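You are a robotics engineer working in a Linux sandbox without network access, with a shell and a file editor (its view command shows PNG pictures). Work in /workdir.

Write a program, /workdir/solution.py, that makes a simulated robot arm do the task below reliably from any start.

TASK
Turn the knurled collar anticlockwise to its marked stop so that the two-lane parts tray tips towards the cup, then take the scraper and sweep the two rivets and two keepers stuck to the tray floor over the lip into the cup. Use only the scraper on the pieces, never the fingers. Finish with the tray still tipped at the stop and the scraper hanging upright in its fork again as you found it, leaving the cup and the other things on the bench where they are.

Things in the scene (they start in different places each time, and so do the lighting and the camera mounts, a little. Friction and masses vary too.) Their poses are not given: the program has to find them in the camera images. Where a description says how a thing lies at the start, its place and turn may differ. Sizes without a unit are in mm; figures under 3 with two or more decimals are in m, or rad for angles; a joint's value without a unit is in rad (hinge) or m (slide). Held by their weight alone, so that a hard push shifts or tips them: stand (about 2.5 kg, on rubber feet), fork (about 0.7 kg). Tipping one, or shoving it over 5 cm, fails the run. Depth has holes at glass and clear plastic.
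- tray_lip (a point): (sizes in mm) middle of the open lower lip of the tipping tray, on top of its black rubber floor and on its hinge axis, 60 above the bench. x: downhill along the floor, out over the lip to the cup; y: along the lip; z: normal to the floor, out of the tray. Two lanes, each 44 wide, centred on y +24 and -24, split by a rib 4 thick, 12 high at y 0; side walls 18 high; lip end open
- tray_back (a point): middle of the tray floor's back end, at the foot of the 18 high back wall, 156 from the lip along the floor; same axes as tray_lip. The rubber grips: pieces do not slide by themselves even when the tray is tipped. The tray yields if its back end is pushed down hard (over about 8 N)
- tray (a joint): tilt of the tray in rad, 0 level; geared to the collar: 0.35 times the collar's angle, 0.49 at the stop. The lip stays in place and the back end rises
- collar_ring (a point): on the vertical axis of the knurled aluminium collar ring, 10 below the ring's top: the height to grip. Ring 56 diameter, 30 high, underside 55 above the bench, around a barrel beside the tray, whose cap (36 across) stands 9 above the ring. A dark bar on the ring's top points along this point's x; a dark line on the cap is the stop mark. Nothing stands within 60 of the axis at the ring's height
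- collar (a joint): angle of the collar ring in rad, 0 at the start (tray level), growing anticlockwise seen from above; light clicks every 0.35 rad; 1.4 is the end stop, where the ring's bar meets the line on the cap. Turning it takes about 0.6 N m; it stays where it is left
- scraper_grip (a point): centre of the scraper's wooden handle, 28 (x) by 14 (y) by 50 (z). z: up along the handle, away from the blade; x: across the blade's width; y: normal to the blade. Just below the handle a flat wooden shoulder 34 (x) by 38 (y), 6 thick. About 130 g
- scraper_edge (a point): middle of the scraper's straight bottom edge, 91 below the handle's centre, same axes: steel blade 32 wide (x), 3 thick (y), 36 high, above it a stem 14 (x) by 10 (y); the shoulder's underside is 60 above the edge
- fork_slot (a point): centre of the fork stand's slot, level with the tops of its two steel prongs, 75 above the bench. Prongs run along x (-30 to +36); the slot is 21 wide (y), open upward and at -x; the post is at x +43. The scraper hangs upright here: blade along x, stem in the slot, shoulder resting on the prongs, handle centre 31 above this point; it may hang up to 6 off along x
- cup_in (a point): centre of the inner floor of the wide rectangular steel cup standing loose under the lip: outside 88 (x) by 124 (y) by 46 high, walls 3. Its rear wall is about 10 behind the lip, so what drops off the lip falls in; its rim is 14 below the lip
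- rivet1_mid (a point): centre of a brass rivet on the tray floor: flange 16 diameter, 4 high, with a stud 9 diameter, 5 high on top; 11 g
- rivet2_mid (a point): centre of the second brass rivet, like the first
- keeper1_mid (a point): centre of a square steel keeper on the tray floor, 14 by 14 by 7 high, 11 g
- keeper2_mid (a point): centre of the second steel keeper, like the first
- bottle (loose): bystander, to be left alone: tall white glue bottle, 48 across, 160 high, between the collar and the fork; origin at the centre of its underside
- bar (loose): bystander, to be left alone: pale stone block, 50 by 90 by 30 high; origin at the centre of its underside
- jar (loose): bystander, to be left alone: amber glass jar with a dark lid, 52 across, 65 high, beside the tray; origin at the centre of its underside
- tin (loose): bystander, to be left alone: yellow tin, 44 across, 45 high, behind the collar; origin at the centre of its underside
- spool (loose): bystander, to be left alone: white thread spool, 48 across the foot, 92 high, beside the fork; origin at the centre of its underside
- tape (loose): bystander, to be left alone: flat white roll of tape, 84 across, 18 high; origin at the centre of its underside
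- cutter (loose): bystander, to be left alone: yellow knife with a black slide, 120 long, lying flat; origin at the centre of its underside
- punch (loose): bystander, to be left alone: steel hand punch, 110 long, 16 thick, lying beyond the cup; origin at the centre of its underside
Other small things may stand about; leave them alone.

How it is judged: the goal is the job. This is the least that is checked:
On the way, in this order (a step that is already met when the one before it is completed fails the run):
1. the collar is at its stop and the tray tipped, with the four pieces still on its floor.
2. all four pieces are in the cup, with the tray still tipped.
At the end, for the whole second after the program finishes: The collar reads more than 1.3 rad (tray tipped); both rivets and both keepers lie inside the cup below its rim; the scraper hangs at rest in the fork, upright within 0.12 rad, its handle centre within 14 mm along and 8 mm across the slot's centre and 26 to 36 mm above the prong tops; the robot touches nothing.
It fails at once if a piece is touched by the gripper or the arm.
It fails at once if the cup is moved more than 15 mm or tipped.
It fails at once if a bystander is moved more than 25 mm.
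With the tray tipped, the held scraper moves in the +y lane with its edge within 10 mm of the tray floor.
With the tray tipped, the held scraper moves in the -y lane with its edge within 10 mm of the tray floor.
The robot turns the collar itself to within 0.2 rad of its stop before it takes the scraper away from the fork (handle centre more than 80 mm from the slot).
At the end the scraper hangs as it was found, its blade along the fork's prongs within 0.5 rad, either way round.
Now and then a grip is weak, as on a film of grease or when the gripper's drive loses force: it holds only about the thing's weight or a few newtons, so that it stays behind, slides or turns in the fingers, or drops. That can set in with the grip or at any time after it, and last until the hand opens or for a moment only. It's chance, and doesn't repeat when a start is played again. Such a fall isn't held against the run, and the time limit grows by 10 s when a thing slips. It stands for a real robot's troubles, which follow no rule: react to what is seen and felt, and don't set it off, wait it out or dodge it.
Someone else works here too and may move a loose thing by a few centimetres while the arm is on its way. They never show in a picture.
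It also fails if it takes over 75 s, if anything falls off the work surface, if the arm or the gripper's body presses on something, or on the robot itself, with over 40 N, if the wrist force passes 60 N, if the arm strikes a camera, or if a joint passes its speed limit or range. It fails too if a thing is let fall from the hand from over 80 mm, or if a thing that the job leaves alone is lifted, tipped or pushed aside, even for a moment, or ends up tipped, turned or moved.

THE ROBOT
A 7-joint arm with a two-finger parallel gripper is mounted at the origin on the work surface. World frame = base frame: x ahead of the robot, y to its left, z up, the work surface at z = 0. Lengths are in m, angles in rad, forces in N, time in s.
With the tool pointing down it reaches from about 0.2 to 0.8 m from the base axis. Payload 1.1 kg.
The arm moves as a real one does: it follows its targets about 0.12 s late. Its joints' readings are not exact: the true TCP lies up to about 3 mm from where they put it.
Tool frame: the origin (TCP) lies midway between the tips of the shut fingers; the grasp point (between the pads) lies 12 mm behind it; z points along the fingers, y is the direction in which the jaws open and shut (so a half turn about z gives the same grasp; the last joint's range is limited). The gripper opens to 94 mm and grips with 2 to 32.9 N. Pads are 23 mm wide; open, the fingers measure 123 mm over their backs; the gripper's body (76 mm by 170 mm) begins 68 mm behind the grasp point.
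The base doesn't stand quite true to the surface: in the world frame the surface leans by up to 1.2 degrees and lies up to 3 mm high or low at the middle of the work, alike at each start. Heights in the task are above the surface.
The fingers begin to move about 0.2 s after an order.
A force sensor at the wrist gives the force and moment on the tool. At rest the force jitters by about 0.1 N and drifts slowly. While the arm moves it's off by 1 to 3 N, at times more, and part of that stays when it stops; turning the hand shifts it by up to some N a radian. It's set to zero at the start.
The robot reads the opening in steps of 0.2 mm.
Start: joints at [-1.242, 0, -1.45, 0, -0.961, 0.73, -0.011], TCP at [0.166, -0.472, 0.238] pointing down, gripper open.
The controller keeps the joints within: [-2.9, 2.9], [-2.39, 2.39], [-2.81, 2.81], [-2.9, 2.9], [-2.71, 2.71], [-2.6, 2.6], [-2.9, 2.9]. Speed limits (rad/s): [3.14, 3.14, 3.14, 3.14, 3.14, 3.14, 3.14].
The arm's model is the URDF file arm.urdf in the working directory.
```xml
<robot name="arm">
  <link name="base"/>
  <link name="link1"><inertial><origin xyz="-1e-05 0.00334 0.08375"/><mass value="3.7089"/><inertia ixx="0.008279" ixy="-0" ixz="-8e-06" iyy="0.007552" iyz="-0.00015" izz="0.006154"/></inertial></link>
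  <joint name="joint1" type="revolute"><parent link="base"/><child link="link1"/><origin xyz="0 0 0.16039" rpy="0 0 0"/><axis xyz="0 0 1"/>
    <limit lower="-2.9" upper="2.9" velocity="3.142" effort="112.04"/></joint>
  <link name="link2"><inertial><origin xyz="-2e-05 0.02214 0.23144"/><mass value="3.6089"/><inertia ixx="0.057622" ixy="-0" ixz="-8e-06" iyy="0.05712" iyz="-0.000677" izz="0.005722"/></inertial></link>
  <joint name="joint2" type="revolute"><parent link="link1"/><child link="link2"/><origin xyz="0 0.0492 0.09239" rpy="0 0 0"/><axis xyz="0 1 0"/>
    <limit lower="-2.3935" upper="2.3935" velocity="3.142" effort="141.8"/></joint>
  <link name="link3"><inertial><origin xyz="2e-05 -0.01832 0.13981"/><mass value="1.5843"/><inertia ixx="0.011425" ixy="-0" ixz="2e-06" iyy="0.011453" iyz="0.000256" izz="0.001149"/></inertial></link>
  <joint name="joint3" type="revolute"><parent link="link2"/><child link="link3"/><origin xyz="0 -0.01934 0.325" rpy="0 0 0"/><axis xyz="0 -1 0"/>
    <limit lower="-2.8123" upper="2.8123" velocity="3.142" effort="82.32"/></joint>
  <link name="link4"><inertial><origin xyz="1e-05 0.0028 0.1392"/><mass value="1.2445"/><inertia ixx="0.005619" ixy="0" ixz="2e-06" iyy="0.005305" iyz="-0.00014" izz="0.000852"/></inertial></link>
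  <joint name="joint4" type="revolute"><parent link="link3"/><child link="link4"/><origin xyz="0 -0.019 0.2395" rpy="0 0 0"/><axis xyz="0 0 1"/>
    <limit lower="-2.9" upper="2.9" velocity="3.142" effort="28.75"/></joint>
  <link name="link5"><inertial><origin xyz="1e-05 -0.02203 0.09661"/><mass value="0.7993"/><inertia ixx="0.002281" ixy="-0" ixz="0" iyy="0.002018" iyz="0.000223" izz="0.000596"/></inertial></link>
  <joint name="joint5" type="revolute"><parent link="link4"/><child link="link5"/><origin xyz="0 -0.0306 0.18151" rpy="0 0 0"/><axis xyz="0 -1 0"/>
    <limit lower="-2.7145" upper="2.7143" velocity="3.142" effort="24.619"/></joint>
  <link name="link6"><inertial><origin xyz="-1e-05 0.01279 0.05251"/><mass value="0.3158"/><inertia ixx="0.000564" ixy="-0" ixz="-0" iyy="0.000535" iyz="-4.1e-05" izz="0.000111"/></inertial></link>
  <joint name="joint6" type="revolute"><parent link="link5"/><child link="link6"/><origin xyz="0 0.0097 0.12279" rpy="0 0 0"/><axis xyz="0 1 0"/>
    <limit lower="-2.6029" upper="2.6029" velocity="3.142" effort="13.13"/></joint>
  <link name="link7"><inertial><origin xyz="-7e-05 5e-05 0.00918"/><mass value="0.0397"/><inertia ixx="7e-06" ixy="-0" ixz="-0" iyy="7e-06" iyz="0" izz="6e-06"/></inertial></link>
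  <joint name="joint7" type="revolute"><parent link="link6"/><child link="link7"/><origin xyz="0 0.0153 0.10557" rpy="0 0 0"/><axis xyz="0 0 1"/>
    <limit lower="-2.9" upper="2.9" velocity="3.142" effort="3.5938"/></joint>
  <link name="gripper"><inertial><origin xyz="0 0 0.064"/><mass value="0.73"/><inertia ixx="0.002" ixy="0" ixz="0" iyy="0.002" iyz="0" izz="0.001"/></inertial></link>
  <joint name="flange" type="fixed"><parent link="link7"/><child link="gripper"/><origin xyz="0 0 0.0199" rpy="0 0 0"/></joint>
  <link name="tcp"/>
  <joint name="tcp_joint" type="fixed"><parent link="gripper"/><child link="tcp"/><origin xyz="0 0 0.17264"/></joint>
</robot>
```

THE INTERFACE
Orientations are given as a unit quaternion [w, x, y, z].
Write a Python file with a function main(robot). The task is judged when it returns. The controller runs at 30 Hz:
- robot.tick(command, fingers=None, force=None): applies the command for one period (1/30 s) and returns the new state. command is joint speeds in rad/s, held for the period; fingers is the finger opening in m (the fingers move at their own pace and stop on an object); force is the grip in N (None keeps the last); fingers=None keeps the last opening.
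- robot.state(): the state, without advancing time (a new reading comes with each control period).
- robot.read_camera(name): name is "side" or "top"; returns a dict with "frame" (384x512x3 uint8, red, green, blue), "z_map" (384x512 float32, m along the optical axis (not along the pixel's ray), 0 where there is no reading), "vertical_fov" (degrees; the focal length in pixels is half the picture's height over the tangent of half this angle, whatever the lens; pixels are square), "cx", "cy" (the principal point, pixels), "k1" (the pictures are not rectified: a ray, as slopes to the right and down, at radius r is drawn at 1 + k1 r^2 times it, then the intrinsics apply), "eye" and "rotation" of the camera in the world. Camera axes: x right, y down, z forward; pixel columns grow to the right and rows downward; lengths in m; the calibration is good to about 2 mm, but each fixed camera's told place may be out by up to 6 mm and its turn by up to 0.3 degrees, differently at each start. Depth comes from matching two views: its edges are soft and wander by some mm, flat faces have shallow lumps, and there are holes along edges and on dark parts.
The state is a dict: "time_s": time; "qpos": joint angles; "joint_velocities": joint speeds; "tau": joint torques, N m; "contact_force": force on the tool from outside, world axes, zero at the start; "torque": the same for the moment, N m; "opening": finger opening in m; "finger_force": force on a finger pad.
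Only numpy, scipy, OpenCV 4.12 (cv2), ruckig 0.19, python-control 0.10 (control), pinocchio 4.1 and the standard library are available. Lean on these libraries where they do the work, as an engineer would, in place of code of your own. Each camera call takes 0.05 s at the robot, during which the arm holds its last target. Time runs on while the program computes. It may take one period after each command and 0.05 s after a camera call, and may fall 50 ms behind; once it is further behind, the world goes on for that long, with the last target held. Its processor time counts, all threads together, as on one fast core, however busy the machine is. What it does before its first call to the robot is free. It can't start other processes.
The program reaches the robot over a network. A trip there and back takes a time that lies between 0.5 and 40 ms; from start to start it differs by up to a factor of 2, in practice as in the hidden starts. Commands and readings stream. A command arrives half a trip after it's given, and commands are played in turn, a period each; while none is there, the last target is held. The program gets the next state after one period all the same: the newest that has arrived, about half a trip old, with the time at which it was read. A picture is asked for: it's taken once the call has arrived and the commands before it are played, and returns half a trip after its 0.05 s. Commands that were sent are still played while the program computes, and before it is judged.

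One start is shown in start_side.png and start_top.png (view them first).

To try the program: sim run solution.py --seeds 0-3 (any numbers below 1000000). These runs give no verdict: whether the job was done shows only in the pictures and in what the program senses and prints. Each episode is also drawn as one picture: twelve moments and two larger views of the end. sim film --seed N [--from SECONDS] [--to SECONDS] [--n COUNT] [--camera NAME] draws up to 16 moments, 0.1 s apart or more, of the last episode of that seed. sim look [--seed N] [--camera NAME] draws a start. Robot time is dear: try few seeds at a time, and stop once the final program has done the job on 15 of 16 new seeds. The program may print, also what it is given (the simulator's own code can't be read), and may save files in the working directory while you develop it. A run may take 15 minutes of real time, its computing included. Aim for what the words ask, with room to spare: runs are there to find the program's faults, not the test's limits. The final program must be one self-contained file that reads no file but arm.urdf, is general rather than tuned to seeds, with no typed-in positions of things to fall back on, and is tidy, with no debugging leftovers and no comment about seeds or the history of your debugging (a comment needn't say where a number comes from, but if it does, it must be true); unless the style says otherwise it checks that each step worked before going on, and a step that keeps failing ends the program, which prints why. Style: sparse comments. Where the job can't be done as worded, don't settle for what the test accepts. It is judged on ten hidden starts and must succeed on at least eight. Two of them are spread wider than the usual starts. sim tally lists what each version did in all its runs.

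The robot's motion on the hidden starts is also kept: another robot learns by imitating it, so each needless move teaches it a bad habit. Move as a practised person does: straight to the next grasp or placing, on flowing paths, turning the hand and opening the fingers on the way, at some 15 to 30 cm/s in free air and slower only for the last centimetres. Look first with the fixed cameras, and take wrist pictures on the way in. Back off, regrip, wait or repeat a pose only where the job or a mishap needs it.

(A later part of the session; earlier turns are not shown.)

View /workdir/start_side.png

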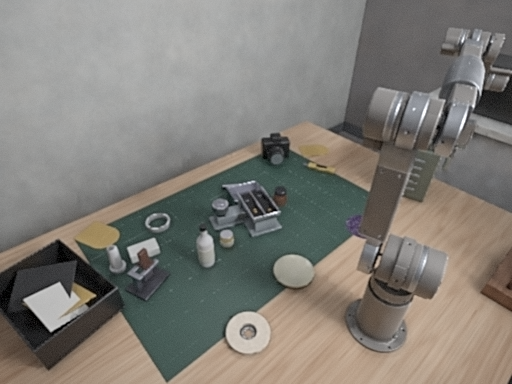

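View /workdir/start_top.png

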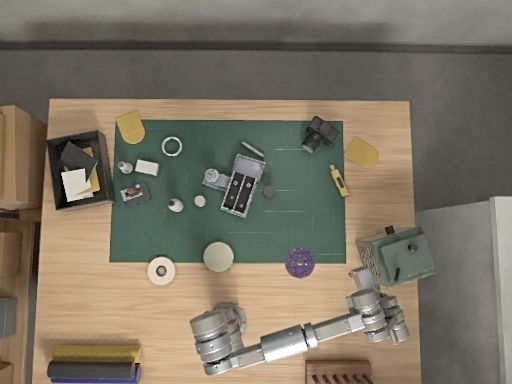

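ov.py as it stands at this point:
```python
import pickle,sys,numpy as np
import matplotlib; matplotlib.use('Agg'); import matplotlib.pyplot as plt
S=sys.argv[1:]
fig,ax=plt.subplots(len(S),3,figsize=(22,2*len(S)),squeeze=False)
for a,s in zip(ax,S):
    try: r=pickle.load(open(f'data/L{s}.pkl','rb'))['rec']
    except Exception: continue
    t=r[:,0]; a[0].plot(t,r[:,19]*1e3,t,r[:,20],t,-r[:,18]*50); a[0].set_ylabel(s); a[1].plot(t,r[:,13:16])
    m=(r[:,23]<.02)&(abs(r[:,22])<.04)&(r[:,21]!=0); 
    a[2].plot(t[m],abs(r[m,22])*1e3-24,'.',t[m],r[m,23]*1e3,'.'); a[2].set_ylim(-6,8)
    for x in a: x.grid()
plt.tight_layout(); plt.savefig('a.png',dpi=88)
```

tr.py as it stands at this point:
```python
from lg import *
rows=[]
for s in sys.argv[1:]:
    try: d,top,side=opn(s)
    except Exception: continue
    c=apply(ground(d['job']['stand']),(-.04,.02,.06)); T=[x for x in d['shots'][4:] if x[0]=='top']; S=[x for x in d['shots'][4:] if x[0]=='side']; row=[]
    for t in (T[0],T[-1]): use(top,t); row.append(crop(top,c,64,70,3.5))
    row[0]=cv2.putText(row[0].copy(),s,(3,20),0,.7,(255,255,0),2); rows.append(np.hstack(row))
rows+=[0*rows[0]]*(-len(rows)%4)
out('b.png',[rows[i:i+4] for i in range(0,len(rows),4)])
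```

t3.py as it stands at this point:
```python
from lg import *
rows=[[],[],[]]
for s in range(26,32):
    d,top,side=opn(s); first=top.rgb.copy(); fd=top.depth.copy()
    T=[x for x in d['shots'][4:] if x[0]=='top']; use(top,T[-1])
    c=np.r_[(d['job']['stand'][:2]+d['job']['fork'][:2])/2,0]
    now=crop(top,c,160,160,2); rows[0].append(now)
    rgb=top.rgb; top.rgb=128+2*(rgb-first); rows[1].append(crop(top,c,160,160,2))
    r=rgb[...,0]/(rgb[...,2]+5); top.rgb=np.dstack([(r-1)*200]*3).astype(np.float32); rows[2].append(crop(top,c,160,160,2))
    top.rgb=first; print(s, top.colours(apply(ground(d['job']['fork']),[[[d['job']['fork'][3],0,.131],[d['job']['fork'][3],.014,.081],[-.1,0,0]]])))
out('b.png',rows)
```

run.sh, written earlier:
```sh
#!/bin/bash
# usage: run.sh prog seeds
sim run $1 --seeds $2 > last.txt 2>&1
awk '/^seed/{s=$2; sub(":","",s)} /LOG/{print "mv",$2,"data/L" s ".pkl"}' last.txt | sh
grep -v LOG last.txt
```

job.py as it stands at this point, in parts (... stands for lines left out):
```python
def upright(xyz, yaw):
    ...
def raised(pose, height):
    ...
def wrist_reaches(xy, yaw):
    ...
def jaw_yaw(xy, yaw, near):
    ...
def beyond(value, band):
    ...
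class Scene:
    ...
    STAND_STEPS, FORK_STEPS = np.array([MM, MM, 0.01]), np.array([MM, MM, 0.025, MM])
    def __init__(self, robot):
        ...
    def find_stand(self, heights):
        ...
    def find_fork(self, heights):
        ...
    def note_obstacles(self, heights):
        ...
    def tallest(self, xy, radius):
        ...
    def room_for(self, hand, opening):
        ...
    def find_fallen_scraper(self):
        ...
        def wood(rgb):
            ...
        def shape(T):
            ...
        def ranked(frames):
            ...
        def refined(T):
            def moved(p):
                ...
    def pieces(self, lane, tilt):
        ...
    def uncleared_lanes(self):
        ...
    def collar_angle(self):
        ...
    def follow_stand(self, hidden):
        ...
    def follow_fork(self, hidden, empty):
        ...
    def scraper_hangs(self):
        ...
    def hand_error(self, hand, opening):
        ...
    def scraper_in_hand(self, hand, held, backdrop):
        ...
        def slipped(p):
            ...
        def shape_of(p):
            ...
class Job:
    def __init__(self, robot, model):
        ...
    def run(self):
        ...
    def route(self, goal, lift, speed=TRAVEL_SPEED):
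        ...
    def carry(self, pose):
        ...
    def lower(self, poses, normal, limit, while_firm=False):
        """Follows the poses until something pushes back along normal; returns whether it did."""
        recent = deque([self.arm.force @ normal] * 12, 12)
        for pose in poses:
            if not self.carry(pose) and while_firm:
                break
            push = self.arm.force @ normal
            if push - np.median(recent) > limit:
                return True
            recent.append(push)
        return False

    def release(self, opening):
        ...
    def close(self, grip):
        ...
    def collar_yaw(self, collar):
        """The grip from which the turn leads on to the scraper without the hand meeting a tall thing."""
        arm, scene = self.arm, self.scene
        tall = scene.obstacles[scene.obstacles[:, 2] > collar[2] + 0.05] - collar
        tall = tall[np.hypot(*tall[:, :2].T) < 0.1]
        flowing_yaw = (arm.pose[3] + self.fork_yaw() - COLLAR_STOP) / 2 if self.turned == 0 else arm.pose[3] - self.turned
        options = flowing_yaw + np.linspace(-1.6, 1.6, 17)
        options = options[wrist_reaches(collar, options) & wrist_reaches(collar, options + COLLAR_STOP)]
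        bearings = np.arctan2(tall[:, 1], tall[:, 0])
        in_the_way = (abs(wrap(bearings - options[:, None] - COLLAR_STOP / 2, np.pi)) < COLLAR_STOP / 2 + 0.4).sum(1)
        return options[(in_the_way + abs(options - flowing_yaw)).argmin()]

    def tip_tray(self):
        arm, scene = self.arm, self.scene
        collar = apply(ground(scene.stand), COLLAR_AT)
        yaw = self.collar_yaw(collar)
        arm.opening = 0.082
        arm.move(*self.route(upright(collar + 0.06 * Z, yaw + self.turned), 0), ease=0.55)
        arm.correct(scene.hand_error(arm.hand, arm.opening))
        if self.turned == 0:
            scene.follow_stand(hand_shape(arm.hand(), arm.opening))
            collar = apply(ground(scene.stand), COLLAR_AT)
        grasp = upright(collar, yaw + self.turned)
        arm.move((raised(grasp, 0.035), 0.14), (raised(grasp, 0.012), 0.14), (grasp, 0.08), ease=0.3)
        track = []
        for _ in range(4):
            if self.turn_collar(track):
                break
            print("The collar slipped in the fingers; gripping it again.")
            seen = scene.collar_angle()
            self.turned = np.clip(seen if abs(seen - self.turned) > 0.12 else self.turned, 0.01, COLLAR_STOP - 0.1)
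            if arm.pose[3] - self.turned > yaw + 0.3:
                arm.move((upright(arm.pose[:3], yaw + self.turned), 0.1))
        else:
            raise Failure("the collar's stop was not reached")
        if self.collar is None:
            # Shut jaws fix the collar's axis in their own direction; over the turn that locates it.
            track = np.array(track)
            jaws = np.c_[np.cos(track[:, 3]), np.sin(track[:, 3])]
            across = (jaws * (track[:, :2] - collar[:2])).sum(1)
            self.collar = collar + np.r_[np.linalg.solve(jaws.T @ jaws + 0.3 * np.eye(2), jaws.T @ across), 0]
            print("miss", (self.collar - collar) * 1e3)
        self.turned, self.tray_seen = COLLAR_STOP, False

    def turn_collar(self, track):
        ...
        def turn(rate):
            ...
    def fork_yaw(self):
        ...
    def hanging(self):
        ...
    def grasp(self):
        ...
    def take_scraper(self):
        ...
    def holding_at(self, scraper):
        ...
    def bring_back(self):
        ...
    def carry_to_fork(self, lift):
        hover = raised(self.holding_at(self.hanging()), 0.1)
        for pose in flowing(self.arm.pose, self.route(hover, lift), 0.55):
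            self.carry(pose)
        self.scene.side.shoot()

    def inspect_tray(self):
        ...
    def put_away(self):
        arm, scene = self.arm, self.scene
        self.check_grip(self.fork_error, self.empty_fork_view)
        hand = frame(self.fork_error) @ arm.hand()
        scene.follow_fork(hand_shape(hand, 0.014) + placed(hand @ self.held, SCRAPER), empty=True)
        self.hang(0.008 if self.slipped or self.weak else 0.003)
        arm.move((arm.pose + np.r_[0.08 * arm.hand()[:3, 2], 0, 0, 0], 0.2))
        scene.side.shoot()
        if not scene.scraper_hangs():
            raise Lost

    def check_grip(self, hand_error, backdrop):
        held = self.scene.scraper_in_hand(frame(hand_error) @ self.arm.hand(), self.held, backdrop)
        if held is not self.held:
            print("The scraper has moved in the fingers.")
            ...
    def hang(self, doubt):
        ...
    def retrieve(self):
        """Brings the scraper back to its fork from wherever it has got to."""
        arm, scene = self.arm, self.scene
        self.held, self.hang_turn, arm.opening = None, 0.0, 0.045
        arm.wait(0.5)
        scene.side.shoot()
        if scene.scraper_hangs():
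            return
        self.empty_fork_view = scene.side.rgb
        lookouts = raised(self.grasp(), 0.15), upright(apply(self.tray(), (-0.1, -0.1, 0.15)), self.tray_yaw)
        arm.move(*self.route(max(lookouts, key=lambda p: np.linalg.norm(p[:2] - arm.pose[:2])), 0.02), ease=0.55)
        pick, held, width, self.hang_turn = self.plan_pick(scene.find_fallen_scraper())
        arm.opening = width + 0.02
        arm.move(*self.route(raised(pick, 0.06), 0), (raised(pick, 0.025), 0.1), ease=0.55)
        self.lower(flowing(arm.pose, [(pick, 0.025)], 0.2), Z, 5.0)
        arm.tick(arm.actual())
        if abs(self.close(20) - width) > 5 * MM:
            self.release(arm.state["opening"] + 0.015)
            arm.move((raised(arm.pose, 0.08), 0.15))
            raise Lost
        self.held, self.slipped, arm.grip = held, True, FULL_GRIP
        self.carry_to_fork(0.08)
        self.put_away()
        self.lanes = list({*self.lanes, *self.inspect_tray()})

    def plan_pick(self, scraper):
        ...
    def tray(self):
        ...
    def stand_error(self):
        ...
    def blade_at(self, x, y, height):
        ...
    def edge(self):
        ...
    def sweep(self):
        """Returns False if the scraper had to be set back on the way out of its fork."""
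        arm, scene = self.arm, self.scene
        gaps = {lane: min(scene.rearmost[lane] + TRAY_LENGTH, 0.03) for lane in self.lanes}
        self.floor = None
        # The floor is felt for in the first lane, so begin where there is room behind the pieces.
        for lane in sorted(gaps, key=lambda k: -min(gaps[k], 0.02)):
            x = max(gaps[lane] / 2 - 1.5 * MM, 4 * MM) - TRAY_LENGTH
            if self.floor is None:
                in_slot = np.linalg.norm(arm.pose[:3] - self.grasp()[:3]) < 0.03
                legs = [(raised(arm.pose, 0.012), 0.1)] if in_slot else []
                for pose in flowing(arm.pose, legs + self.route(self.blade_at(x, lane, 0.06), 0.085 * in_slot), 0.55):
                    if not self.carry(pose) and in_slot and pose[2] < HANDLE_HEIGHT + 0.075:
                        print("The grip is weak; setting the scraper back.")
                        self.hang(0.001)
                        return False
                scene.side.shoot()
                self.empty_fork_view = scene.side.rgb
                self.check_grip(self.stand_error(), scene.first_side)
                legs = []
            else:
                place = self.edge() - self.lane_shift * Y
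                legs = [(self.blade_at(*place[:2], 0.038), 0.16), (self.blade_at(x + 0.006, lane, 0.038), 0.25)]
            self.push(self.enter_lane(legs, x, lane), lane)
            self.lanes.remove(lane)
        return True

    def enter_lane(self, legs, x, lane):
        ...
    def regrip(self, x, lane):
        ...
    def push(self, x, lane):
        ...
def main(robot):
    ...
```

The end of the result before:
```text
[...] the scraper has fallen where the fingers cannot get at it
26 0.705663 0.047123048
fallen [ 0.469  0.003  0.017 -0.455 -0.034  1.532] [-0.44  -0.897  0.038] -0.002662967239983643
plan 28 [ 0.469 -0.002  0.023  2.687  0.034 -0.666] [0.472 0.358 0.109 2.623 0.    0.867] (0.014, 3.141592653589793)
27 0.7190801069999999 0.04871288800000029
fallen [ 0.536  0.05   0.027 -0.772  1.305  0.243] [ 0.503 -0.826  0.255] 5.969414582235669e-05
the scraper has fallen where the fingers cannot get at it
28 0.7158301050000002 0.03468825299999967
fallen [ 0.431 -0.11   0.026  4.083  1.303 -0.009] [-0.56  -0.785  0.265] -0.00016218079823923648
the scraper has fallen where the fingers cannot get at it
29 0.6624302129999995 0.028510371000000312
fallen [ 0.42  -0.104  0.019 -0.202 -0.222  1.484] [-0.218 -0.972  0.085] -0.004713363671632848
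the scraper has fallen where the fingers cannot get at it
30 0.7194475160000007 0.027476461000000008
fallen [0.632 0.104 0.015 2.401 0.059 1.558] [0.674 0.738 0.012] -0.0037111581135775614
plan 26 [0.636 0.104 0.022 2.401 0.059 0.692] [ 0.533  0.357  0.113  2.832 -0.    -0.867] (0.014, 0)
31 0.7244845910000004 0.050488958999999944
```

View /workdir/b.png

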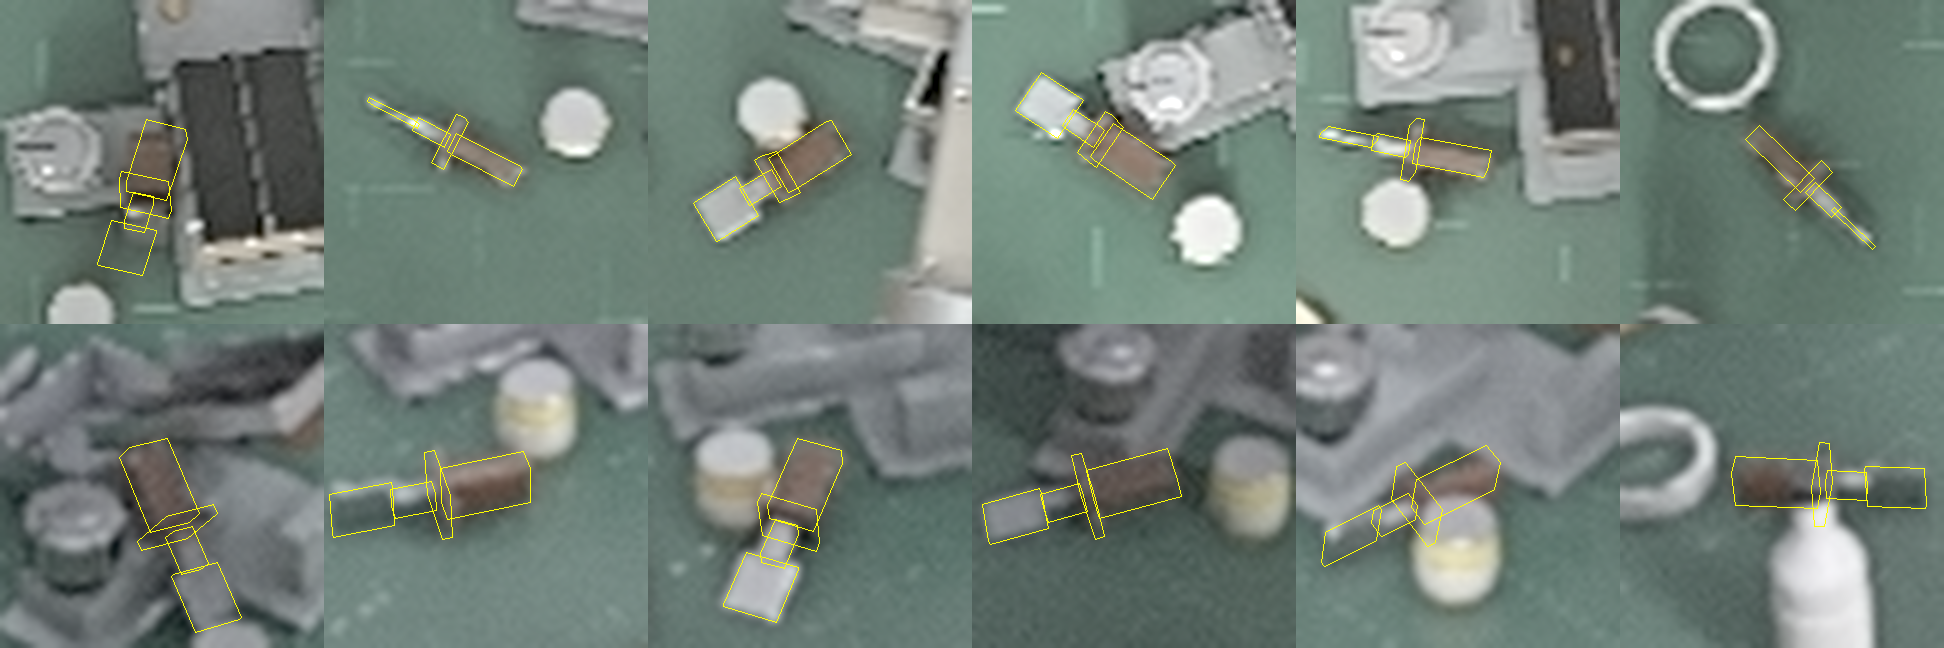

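```bash
cd /workdir && cat core.py armx.py > ca.py; cat core.py armx.py job.py logx.py f_drop.py dev.py > exp.py; ./run.sh exp.py 27; ./run.sh exp.py 31; ls pics | tail -30
```

```text
seed 27: ran (30.52 s, 1.13 s of it while the program computed)
  peaks (forces smoothed over 0.04 s; joint_speed as a share of its limit): {'wrist_N': 22.92, 'joint_speed': 0.43}
  printed:
    excess 0.024 91.74575
    excess -0.024 106.196945
    hand [-2.584 -1.244  0.394]
    likeness [0 0] 0.9937077 0.9937077
    turned 1.4055034614407689 [0.391 0.38  0.371 0.377 0.421 0.423 0.438 0.461 0.477 0.596] True
    miss [ 0.482 -1.115  0.   ]
    hand [ 1.414  0.131 -1.508]
    likeness [0 0] 0.9919154 0.9919154
    angle 178 1.3432428614412062
    stand [-0.533  1.414 -3.077]
    excess 0.024 76.621376
    excess -0.024 91.69597
    INJECT 0.31415823074767457
    The scraper is neither in the fingers nor known to be in its fork.
    fallen [ 0.525  0.016  0.026 -0.984  1.333  0.172] [ 0.387 -0.892  0.232] -0.000547961073409188
    plan 20 [ 0.526  0.013  0.031  3.56   0.04  -0.47 ] [0.465 0.357 0.111 4.2   0.    0.867] (0.028, 3.141592653589793)
    in hand 2 [ -53.943 -222.368] 39.087801303411396
    in hand again 1.0968639 0.91135913
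    likeness [0 1] 0.81786627 0.80187255
    hang True -0.0018672532752089799
    The scraper is neither in the fingers nor known to be in its fork.
    Giving up: the scraper has fallen out of sight.
seed 27 drawn, picture: /workdir/pics/film_76_27.png
1 run
seed 31: ran (33.51 s, 1.94 s of it while the program computed)
  peaks (forces smoothed over 0.04 s; joint_speed as a share of its limit): {'wrist_N': 22.9, 'joint_speed': 0.71}
  printed:
    excess 0.024 97.2867
    excess -0.024 90.743614
    hand [ 1.462 -0.794  2.146]
    likeness [0 0] 0.9928797 0.9928797
    turned 1.4060092338718206 [0.325 0.298 0.318 0.323 0.342 0.361 0.369 0.387 0.45  0.57 ] True
    miss [ 1.396 -1.344  0.   ]
    hand [-2.855  0.704 -2.453]
    likeness [0 0] 0.98694813 0.98694813
    angle 183 1.5101974700339615
    stand [0.286 2.488 4.879]
    excess 0.024 75.678665
    excess -0.024 66.969986
    INJECT 0.2033453216430987
    The scraper is neither in the fingers nor known to be in its fork.
    fallen [ 0.636  0.227  0.031 -0.129  1.254 -0.013] [ 0.944 -0.109  0.312] 0.0011760952607479946
    plan 38 [ 0.641  0.226  0.037  4.596 -0.004 -0.387] [0.53  0.361 0.112 4.4   0.    0.867] (0.028, 3.141592653589793)
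    in hand 6 [ -15.322 -441.704] 29.08021098531015
    in hand again 1.7474167 1.460576
    likeness [10  4] 0.7670961 0.38576475
    The fork has been moved.
    hang True 56.76604118172697
    The blade has met a prong.
    hang True 53.384623493821465
    The blade has met a prong.
    hang False -6.454955119722772
    The scraper is neither in the fingers nor known to be in its fork.
    fallen [ 0.555 -0.172  0.077  0.703  1.273  0.286] [0.882 0.378 0.281] 0.04862598950054811
    Giving up: the scraper has fallen where the fingers cannot get at it.
seed 31 drawn, picture: /workdir/pics/film_77_31.png
1 run
film_64_17.png
film_64_18.png
film_64_19.png
film_64_20.png
film_69_21.png
film_69_22.png
film_69_23.png
film_69_24.png
film_69_25.png
film_75_26.png
film_75_27.png
film_75_28.png
film_75_29.png
film_75_30.png
film_75_31.png
film_76_27.png
film_77_31.png
look_1.png
part_0_3.png
part_10_5.png
part_11_10.png
part_1_8.png
part_2_8.png
part_3_5.png
part_4_8.png
part_5_11.png
part_6_12.png
part_7_5.png
part_8_10.png
part_9_11.png
```

```bash
cd /workdir && sim film --seed 27 --from 17 --to 30 --n 16 --camera side; sim film --seed 31 --from 17 --to 30 --n 16 --camera side; cat fm.py
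```

```text
picture: /workdir/pics/part_12_27.png
picture: /workdir/pics/part_13_31.png
# fm.py seed:t0:t1 ... -> tray crops from films, labelled with the hand's turn
from lg import *
import subprocess
rows=[]
for a in sys.argv[1:]:
    s,t0,t1=a.split(':'); d,top,side=opn(s); r=d['rec']; m=(r[:,20]>3)&(r[:,19]>.05); y0=r[m][0,10]
    if t0=='e': te=r[m][:,0][r[m][:,0]<r[m][0,0]+float(t1)][-1]; t0,t1=te-1.3,te+.2
    fn=subprocess.run(f'sim film --seed {s} --from {t0} --to {t1} --n 16 --camera top',shell=True,capture_output=True,text=True).stdout.split()[-1]
    im=cv2.imread(fn); k=300/512; u,v=(top.project(apply(ground(d['job']['stand']),(-.04,0,.06)))*k).astype(int); row=[]
    for i,t in enumerate(np.linspace(float(t0),float(t1),16)):
        x,y=u+i%4*300,v+i//4*225; c=cv2.resize(im[y-20:y+20,x-12:x+12],None,fx=5,fy=5,interpolation=cv2.INTER_CUBIC)
        c=np.uint8((c/255)**.6*255); cv2.putText(c,'%s %.2f %s'%(s,np.interp(t,r[:,0],r[:,10])-y0,'G' if np.interp(t,r[:,0],r[:,20])>3 else 'o'),(1,195),0,.5,(0,255,255),1); row.append(c)
    rows.append(np.hstack(row))
cv2.imwrite('b.png',np.vstack(rows))
```

View /workdir/pics/part_12_27.png

View /workdir/pics/part_13_31.png

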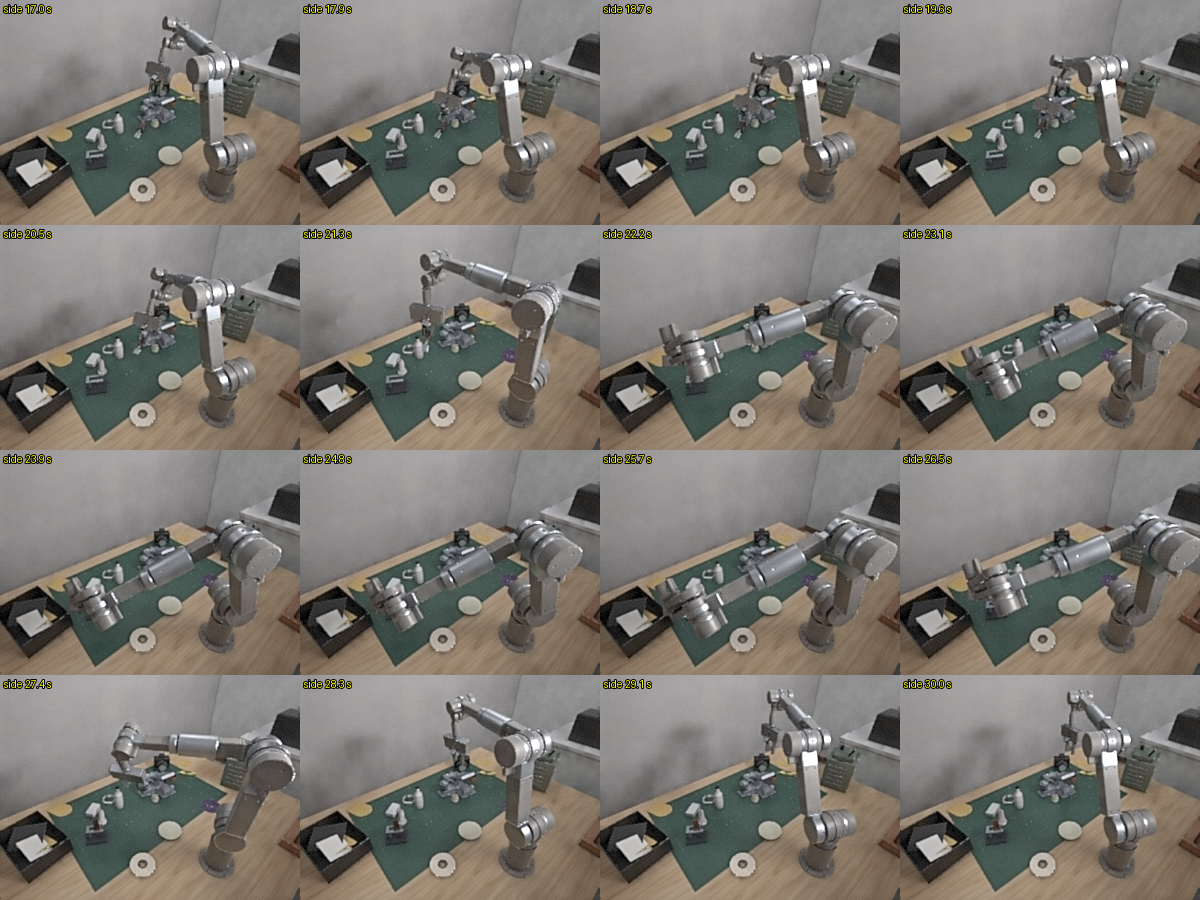

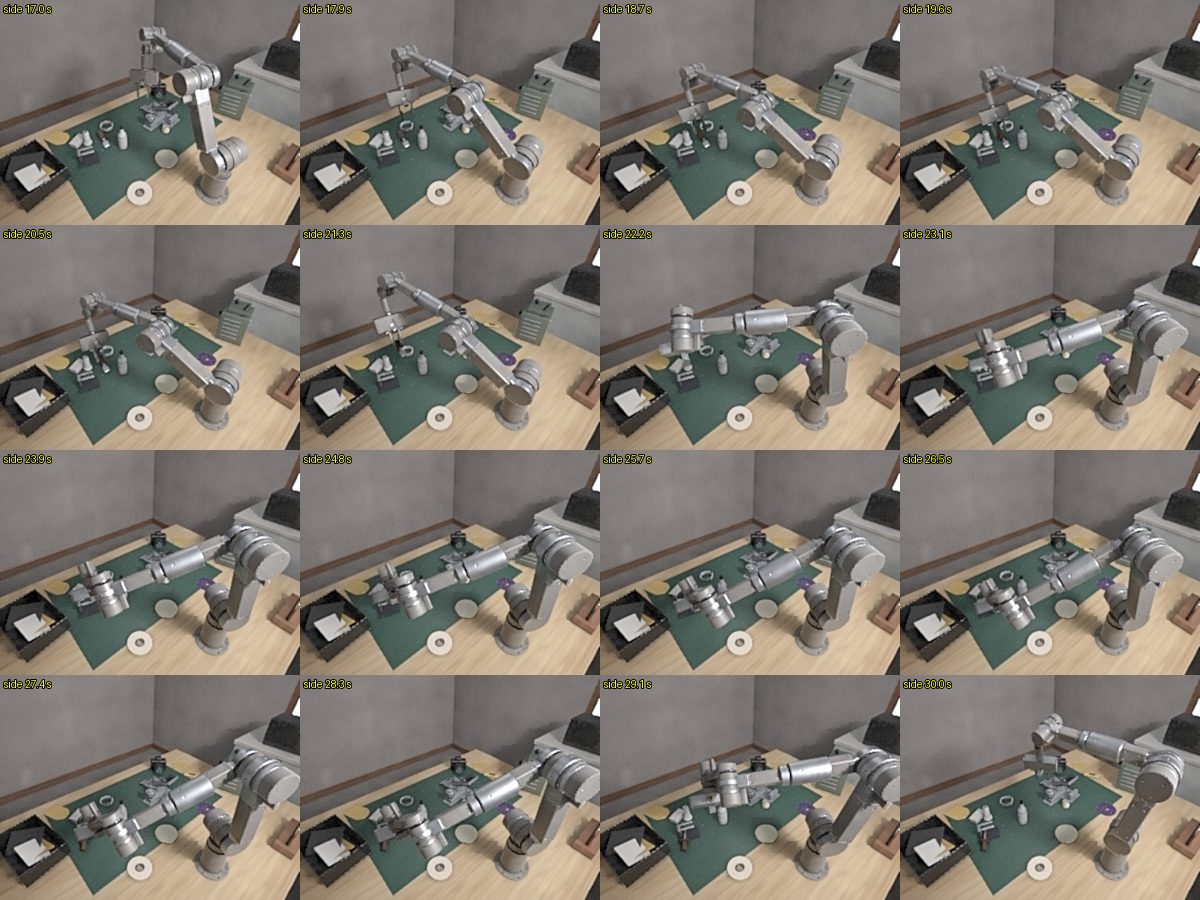

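```bash
cd /workdir && python - <<'E'
s=open('job.py').read()
s=s.replace("""        self.hang(0.008 if self.slipped or self.weak else 0.003)
        arm.move((arm.pose + np.r_[0.08 * arm.hand()[:3, 2], 0, 0, 0], 0.2))
        scene.side.shoot()
        if not scene.scraper_hangs():
            raise Lost
""","""        self.hang(0.008 if self.slipped or self.weak else 0.003)
        self.withdraw()

    def withdraw(self):
        arm = self.arm
        arm.move((arm.pose + np.r_[0.06 * arm.hand()[:3, 2], 0, 0, 0], 0.2), (raised(self.grasp(), 0.08), 0.2))
        self.scene.side.shoot()
        if not self.scene.scraper_hangs():
            raise Lost
""")
s=s.replace("""        self.carry_to_fork(0.08)
        self.put_away()
""","""        self.carry_to_fork(0.08)
        self.hang(0.008)  # by touch alone: the slanted arm blocks the side camera
        self.withdraw()
""")
s=s.replace("""            self.carry(pose)
        self.scene.side.shoot()

    def inspect""","""            self.carry(pose)

    def inspect""")
s=s.replace("""        arm, scene = self.arm, self.scene
        self.check_grip(self.fork_error, self.empty_fork_view)""","""        arm, scene = self.arm, self.scene
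        scene.side.shoot()
        self.check_grip(self.fork_error, self.empty_fork_view)""")
s=s.replace("""        self.empty_fork_view = scene.side.rgb
        lookouts""","""        lookouts""")
s=s.replace("""        pick, held, width, self.hang_turn = self.plan_pick(scene.find_fallen_scraper())
""","""        pick, held, width, self.hang_turn = self.plan_pick(scene.find_fallen_scraper())
""")
open('job.py','w').write(s)
E
cat core.py armx.py job.py logx.py f_drop.py dev.py > exp.py; ./run.sh exp.py 31; ./run.sh exp.py 27
```

```text
seed 31: ran (44.74 s, 1.24 s of it while the program computed)
  peaks (forces smoothed over 0.04 s; joint_speed as a share of its limit): {'wrist_N': 22.9, 'joint_speed': 0.77}
  printed:
    excess 0.024 97.2867
    excess -0.024 90.743614
    hand [ 1.462 -0.794  2.146]
    likeness [0 0] 0.9928797 0.9928797
    turned 1.4060092338718206 [0.325 0.298 0.318 0.323 0.342 0.361 0.369 0.387 0.45  0.57 ] True
    miss [ 1.396 -1.344  0.   ]
    hand [-2.855  0.704 -2.453]
    likeness [0 0] 0.98694813 0.98694813
    angle 183 1.5101974700339615
    stand [0.286 2.488 4.879]
    excess 0.024 75.678665
    excess -0.024 66.969986
    INJECT 0.2033453216430987
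    The scraper is neither in the fingers nor known to be in its fork.
    fallen [ 0.654  0.169  0.026  3.95  -1.165  0.688] [0.031 0.952 0.305] -0.007223172618312949
    plan 34 [0.656 0.17  0.04  3.026 0.254 0.383] [ 0.53   0.361  0.112  1.259 -0.    -0.867] (0.028, 0)
    hang True 8.843608003948331
    angle 176 1.5418305636643324
    stand [0.243 2.55  5.536]
    excess 0.024 74.8501
    excess -0.024 68.3179
    hand [-4.336  0.002 -0.829]
    likeness [0 0] 0.9819332 0.9819332
    in hand 0 [  0.229 -26.025] 2.2944733475152024
    touch True [-142.312   23.758    0.893]
    shift 0.0 0.0
    touch False [-143.271  -25.165    3.822]
    shift 0.0 0.0
    angle 174 1.4748728624177658
    stand [0.066 2.586 5.419]
    excess 0.024 6.3740406
    excess -0.024 5.5871506
    in hand 0 [-1.488 28.884] 2.910545260176137
    likeness [0 0] 0.9631888 0.9631888
    hang True 0.05897070740988608
    Done: the tray is tipped and clear, and the scraper hangs in its fork.
seed 31 drawn, picture: /workdir/pics/film_78_31.png
1 run
seed 27: ran (45.09 s, 1.21 s of it while the program computed)
  peaks (forces smoothed over 0.04 s; joint_speed as a share of its limit): {'wrist_N': 23.51, 'joint_speed': 0.42}
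  printed:
    excess 0.024 91.74575
    excess -0.024 106.196945
    hand [-3.384 -0.626  0.984]
    likeness [0 0] 0.99405646 0.99405646
    turned 1.4061091448375527 [0.401 0.395 0.409 0.434 0.424 0.453 0.459 0.479 0.554 0.655] True
    miss [-0.243 -1.047  0.   ]
    hand [ 1.033 -0.064 -1.537]
    likeness [0 0] 0.9920872 0.9920872
    angle 158 1.3778715305316536
    stand [-0.68   1.157 -3.593]
    excess 0.024 79.8542
    excess -0.024 82.41794
    INJECT 0.31419215019989616
    The scraper is neither in the fingers nor known to be in its fork.
    fallen [0.545 0.017 0.026 4.514 1.312 0.148] [-0.333 -0.908  0.253] -0.0005571976892805308
    plan 8 [ 0.544  0.016  0.032  2.8    0.038 -0.015] [0.464 0.358 0.109 4.201 0.    1.3  ] (0.028, 3.141592653589793)
    hang True 3.537336238940203
    angle 174 1.3855137619351854
    stand [-0.69   1.272 -3.772]
    excess 0.024 79.99213
    excess -0.024 80.120605
    hand [ 0.457 -3.029 -3.071]
    likeness [1 0] 0.94627315 0.9378851
    in hand 0 [-1.531  3.848] 1.5649484403612661
    touch True [-142.305   23.732    1.899]
    shift 0.0 0.0
    touch False [-142.738  -24.552    4.593]
    shift 0.0 0.0
    angle 176 1.3407656935929415
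    stand [-0.66   1.302 -5.166]
    excess 0.024 5.113697
    excess -0.024 4.8001976
    in hand 0 [-0.241 21.322] 1.8832376955298937
    likeness [0 0] 0.966411 0.966411
    hang True 0.07551421942078584
    Done: the tray is tipped and clear, and the scraper hangs in its fork.
seed 27 drawn, picture: /workdir/pics/film_79_27.png
1 run
```

```bash
cd /workdir && cat > f_weak.py <<'E'

ST=dict(n=0,k=0)
def FAULT(j,f,g):
    a=j.arm; held=j.held is not None
    if ST['n']==0:
        go={'collar':lambda:j.turned>.6 and j.turned<1.3,
            'lift':lambda:held,
            'carry':lambda:held and np.linalg.norm(a.pose[:2]-j.scene.fork[:2])>.15,
            'sweep':lambda:held and len(j.lanes)==2 and getattr(j,'floor',None) is not None and j.edge()[0]>-.1,
            'back':lambda:held and not j.lanes and j.edge()[2]>.04}[MODE]()
        if go: ST['n']=1; print('INJECT',MODE,a.state['time_s'])
    if ST['n']==1:
        if f>0.001: ST['n']=2
        else: return f,2.0
    return f,g
if HIDE:
    _t=Log.tick
    def _tick(s,*a):
        st=dict(_t(s,*a))
        if ST['n']==1 and st['finger_force']>.5: st['finger_force']=32.
        return st
    Log.tick=_tick
E
cat > inj.sh <<'E'
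#!/bin/bash
(cat core.py armx.py job.py logx.py; echo "MODE,HIDE='$1',$2"; cat f_weak.py dev.py) > exp.py; ./run.sh exp.py $3 | grep -v -e excess -e likeness -e '    stand' -e '    hand ' -e '1 run'
E
chmod +x inj.sh; ./inj.sh collar 0 13; ./inj.sh lift 0 14; ./inj.sh carry 0 16; ./inj.sh sweep 0 19; ./inj.sh back 0 20
```

```text
seed 13: ran (30.33 s, 0.51 s of it while the program computed)
  peaks (forces smoothed over 0.04 s; joint_speed as a share of its limit): {'wrist_N': 18.85, 'joint_speed': 0.39}
  printed:
    INJECT collar 5.7917
    turned 0.625217408996203 [0.465 0.067 0.15  0.114 0.153 0.157 0.178 0.18  0.167 0.182] False
    The collar slipped in the fingers; gripping it again.
    angle 190 0.7175687484129261
    turned 1.3857662963342519 [0.36  0.382 0.381 0.409 0.431 0.435 0.471 0.712 0.947 1.152] True
    miss [0.122 0.996 0.   ]
    angle 178 1.4663787783530735
    in hand 0 [1.823 7.26 ] 1.9374922300539539
    touch True [-142.34    23.449   -0.566]
    shift 0.0 0.0
    touch False [-142.566  -24.069    2.137]
    shift 0.0 0.0
    angle 192 1.4438574686555072
    in hand 4 [ -1.822 -94.6  ] 8.406997996055345
    in hand again 1.0349369 1.0794834
    hang True 0.09247740630681511
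    Done: the tray is tipped and clear, and the scraper hangs in its fork.
seed 13 drawn, picture: /workdir/pics/film_80_13.png
seed 14: ran (28.61 s, 0.51 s of it while the program computed)
  peaks (forces smoothed over 0.04 s; joint_speed as a share of its limit): {'wrist_N': 22.53, 'joint_speed': 0.4}
  printed:
    turned 1.4061134451032973 [0.365 0.389 0.396 0.399 0.427 0.427 0.434 0.444 0.541 0.643] True
    miss [ 1.27  -0.457  0.   ]
    angle 164 1.4503334014897689
    INJECT lift 10.4667
    The grip is weak; setting the scraper back.
    hang True -0.05588241508179548
    in hand 0 [  0.879 -61.405] 5.412358211315384
    touch True [-142.177   23.872    2.314]
    shift 0.0 0.0
    touch False [-142.975  -24.638    4.859]
    shift 0.0 0.0
    angle 203 1.4193795185318119
    in hand 0 [  0.375 -13.189] 1.2036721175115779
    hang True 0.06120217084018553
    Done: the tray is tipped and clear, and the scraper hangs in its fork.
seed 14 drawn, picture: /workdir/pics/film_81_14.png
seed 16: ran (28.74 s, 0.48 s of it while the program computed)
  peaks (forces smoothed over 0.04 s; joint_speed as a share of its limit): {'wrist_N': 19.63, 'joint_speed': 0.36}
  printed:
    turned 1.4047453139063777 [0.5   0.507 0.526 0.532 0.529 0.548 0.564 0.574 0.592 0.698] True
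    miss [-0.138 -0.376  0.   ]
    angle 175 1.4315327109734195
    INJECT carry 12.1167
    in hand 0 [  0.297 -35.374] 3.1189185150501433
    touch False [-140.578   23.157   35.664]
    The grip is weak; taking a fresh one.
    shift 0.0 0.0
    touch False [-151.923  -24.888    2.702]
    shift 0.0 0.0
    angle 189 1.415251289345826
    in hand 0 [ -0.807 -11.892] 1.30803431489337
    hang True -0.5946415036814506
    Done: the tray is tipped and clear, and the scraper hangs in its fork.
seed 16 drawn, picture: /workdir/pics/film_82_16.png
seed 19: ran (30.17 s, 0.47 s of it while the program computed)
  peaks (forces smoothed over 0.04 s; joint_speed as a share of its limit): {'wrist_N': 22.55, 'joint_speed': 0.36}
  printed:
    turned 1.4054329596619046 [0.35  0.381 0.383 0.389 0.401 0.408 0.434 0.43  0.514 0.615] True
    miss [-0.104  0.105  0.   ]
    angle 189 1.4841296166184141
    in hand 0 [ 4.491 56.179] 6.778270460313822
    touch True [-142.269   23.895   -2.697]
    INJECT sweep 16.5083
    The grip is weak; taking a fresh one.
    shift 0.0 0.0
    touch False [-143.341  -24.989    0.203]
    shift 0.0 0.0
    angle 186 1.4696505792483563
    in hand 0 [ 0.818 53.074] 4.7101079719434775
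    hang True -0.07710044186966247
    Done: the tray is tipped and clear, and the scraper hangs in its fork.
seed 19 drawn, picture: /workdir/pics/film_83_19.png
seed 20: ran (30.57 s, 0.55 s of it while the program computed)
  peaks (forces smoothed over 0.04 s; joint_speed as a share of its limit): {'wrist_N': 19.48, 'joint_speed': 0.36}
  printed:
    turned 1.4053134361098778 [0.259 0.268 0.277 0.271 0.292 0.298 0.307 0.315 0.379 0.486] True
    miss [-1.21   2.141  0.   ]
    angle 208 1.3854970067217067
    The scraper is neither in the fingers nor known to be in its fork.
    in hand 0 [ -0.425 -10.676] 1.0273482750172027
    touch True [-144.32    23.593    2.552]
    shift 0.0 0.0
    touch False [-142.75   -24.348    4.987]
    shift 0.0 0.0
    INJECT back 23.8
    in hand 0 [-0.295 23.742] 2.0946522068940507
    hang True -0.045977108926884
    angle 186 1.3446836946782112
    Done: the tray is tipped and clear, and the scraper hangs in its fork.
seed 20 drawn, picture: /workdir/pics/film_84_20.png
```

```bash
cd /workdir && python ov.py 13 14 16 19 20 && python tr.py 13 14 16 19 20 27 31
```

View /workdir/a.png

View /workdir/b.png

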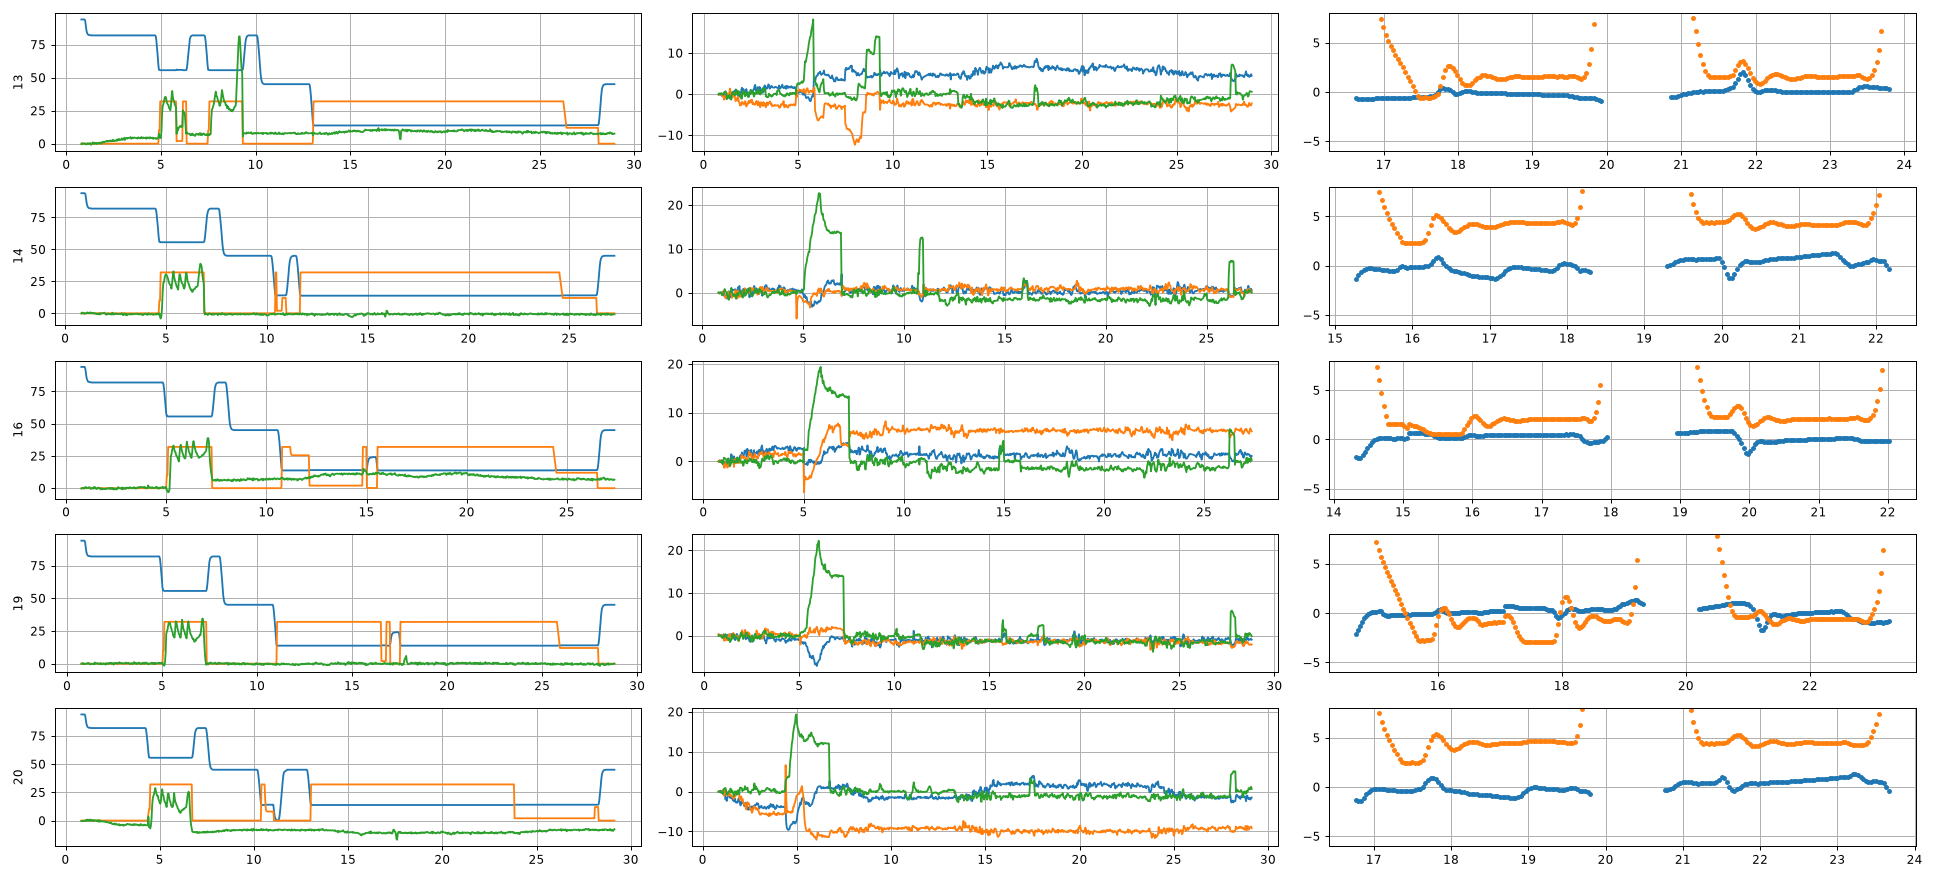

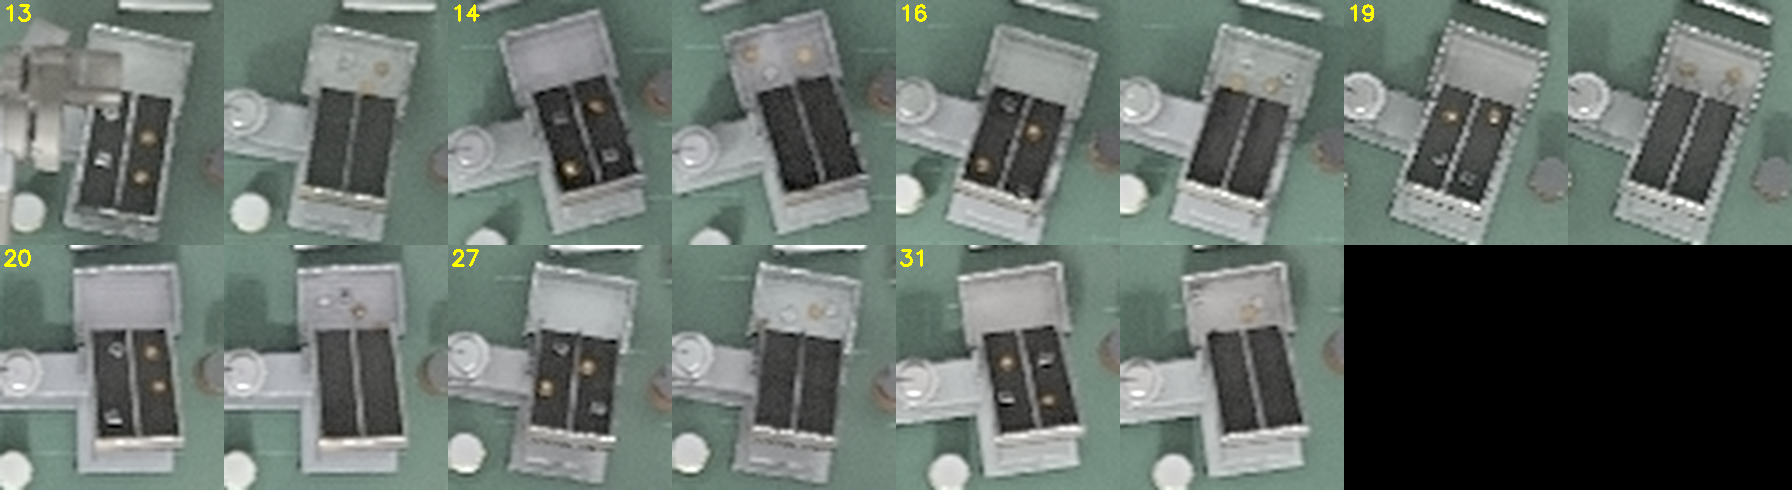

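```bash
cd /workdir && cat > t3.py <<'E'
import pickle,glob,numpy as np
np.set_printoptions(precision=1,suppress=True,linewidth=220)
for s in range(3,32):
    try: d=pickle.load(open(f'data/L{s}.pkl','rb'))
    except Exception: continue
    T=d['ticks']; f=np.array([t[3]['finger_force'] for t in T]); g=np.array([t[2] or 0 for t in T]); o=np.array([t[1] or 0 for t in T]); op=np.array([t[3]['opening'] for t in T])
    on=np.flatnonzero((f[1:]>1)&(f[:-1]<=1))+1
    if s in(14,16,19,20,27): 
        for k in on: print(s,k,f[k-1:k+9],g[k-1:k+5])
    m=(f>1)&(f<.95*g)&(o==0); print(s,'low',m.sum(),np.flatnonzero(m)[:12],f[m][:12])
E
python t3.py
```

```text
3 low 0 [] []
4 low 0 [] []
5 low 0 [] []
6 low 0 [] []
7 low 18 [307 308 309 310 311 312 313 314 315 316 317 318] [18.   5.9  3.8  3.4  3.3  3.3  3.3  3.3  3.3  3.3  3.3  3.3]
8 low 0 [] []
9 low 1 [893] [3.7]
10 low 1 [120] [3.5]
11 low 0 [] []
12 low 1 [137] [8.5]
13 low 2 [149 359] [1.8 1.3]
14 114 [ 0. 10. 10. 32. 32. 32. 32. 32. 32. 32.] [10. 10. 10. 32. 32. 32.]
14 283 [ 0.2 32.  32.   2.   2.   2.   2.   2.   2.   2. ] [32. 32. 32.  2.  2.  2.]
14 320 [ 0. 32. 32. 32. 32. 32. 32. 32. 32. 32.] [32. 32. 32. 32. 32. 32.]
14 low 0 [] []
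15 low 1 [112] [7.8]
16 126 [ 0. 10. 10. 32. 32. 32. 32. 32. 32. 32.] [10. 10. 10. 32. 32. 32.]
16 294 [ 0.   1.1 32.  32.  32.  32.  32.  32.  32.  32. ] [32. 32. 32. 32. 32. 32.]
16 436 [ 0.1 32.2 32.  32.  32.  32.  32.  32.  32.  32. ] [32. 32. 32. 32. 32. 32.]
16 low 29 [294 308 309 310 311 312 313 314 315 316 317 318] [ 1.1 26.9 25.9 25.6 25.5 25.5 25.5 25.5 25.5 25.5 25.5 25.5]
17 low 0 [] []
18 low 1 [110] [7.8]
19 127 [ 0. 10. 10. 32. 32. 32. 32. 32. 32. 32.] [10. 10. 10. 32. 32. 32.]
19 303 [ 0.3 32.  32.  32.  32.  32.  32.  32.  32.  32. ] [32. 32. 32. 32. 32. 32.]
19 496 [ 0.  32.1 31.9 31.9 31.9 31.9 31.9 31.9 31.9 31.9] [32. 32. 32. 32. 32. 32.]
19 low 0 [] []
20 105 [ 0.   6.3 10.  10.  32.  32.  32.  32.  32.  32. ] [10. 10. 10. 10. 32. 32.]
20 281 [ 0.  32.  32.  32.  32.  32.  32.  18.   9.7  8.4] [32. 32. 32. 32. 32. 32.]
20 356 [ 0. 32. 32. 32. 32. 32. 32. 32. 32. 32.] [32. 32. 32. 32. 32. 32.]
20 low 15 [105 287 288 289 290 291 292 293 294 295 296 297] [ 6.3 18.   9.7  8.4  8.1  8.   8.   8.   8.   8.   8.   8. ]
26 low 5 [111 286 287 288 289] [ 1.9 24.   9.9  7.8  7.4]
27 118 [ 0.   6.4 10.  10.  32.  32.  32.  32.  32.  32. ] [10 10 10 10 32 32]
27 295 [ 0.8 32.  32.  32.  32.  32.  32.  32.  32.  32. ] [32 32 32 32 32 32]
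27 540 [ 0. 20. 20. 32. 32. 32. 32. 32. 32. 32.] [20 20 20 32 32 32]
27 763 [ 0.5 32.  32.  32.  32.  32.  32.  32.  32.  32. ] [32 32 32 32 32 32]
27 low 1 [118] [6.4]
28 low 0 [] []
29 low 0 [] []
30 low 0 [] []
31 low 35 [111 293 294 295 296 297 298 299 300 301 302 303] [ 7.3 22.8 17.8 16.8 16.6 16.5 16.5 16.5 16.5 16.5 16.5 16.5]
```

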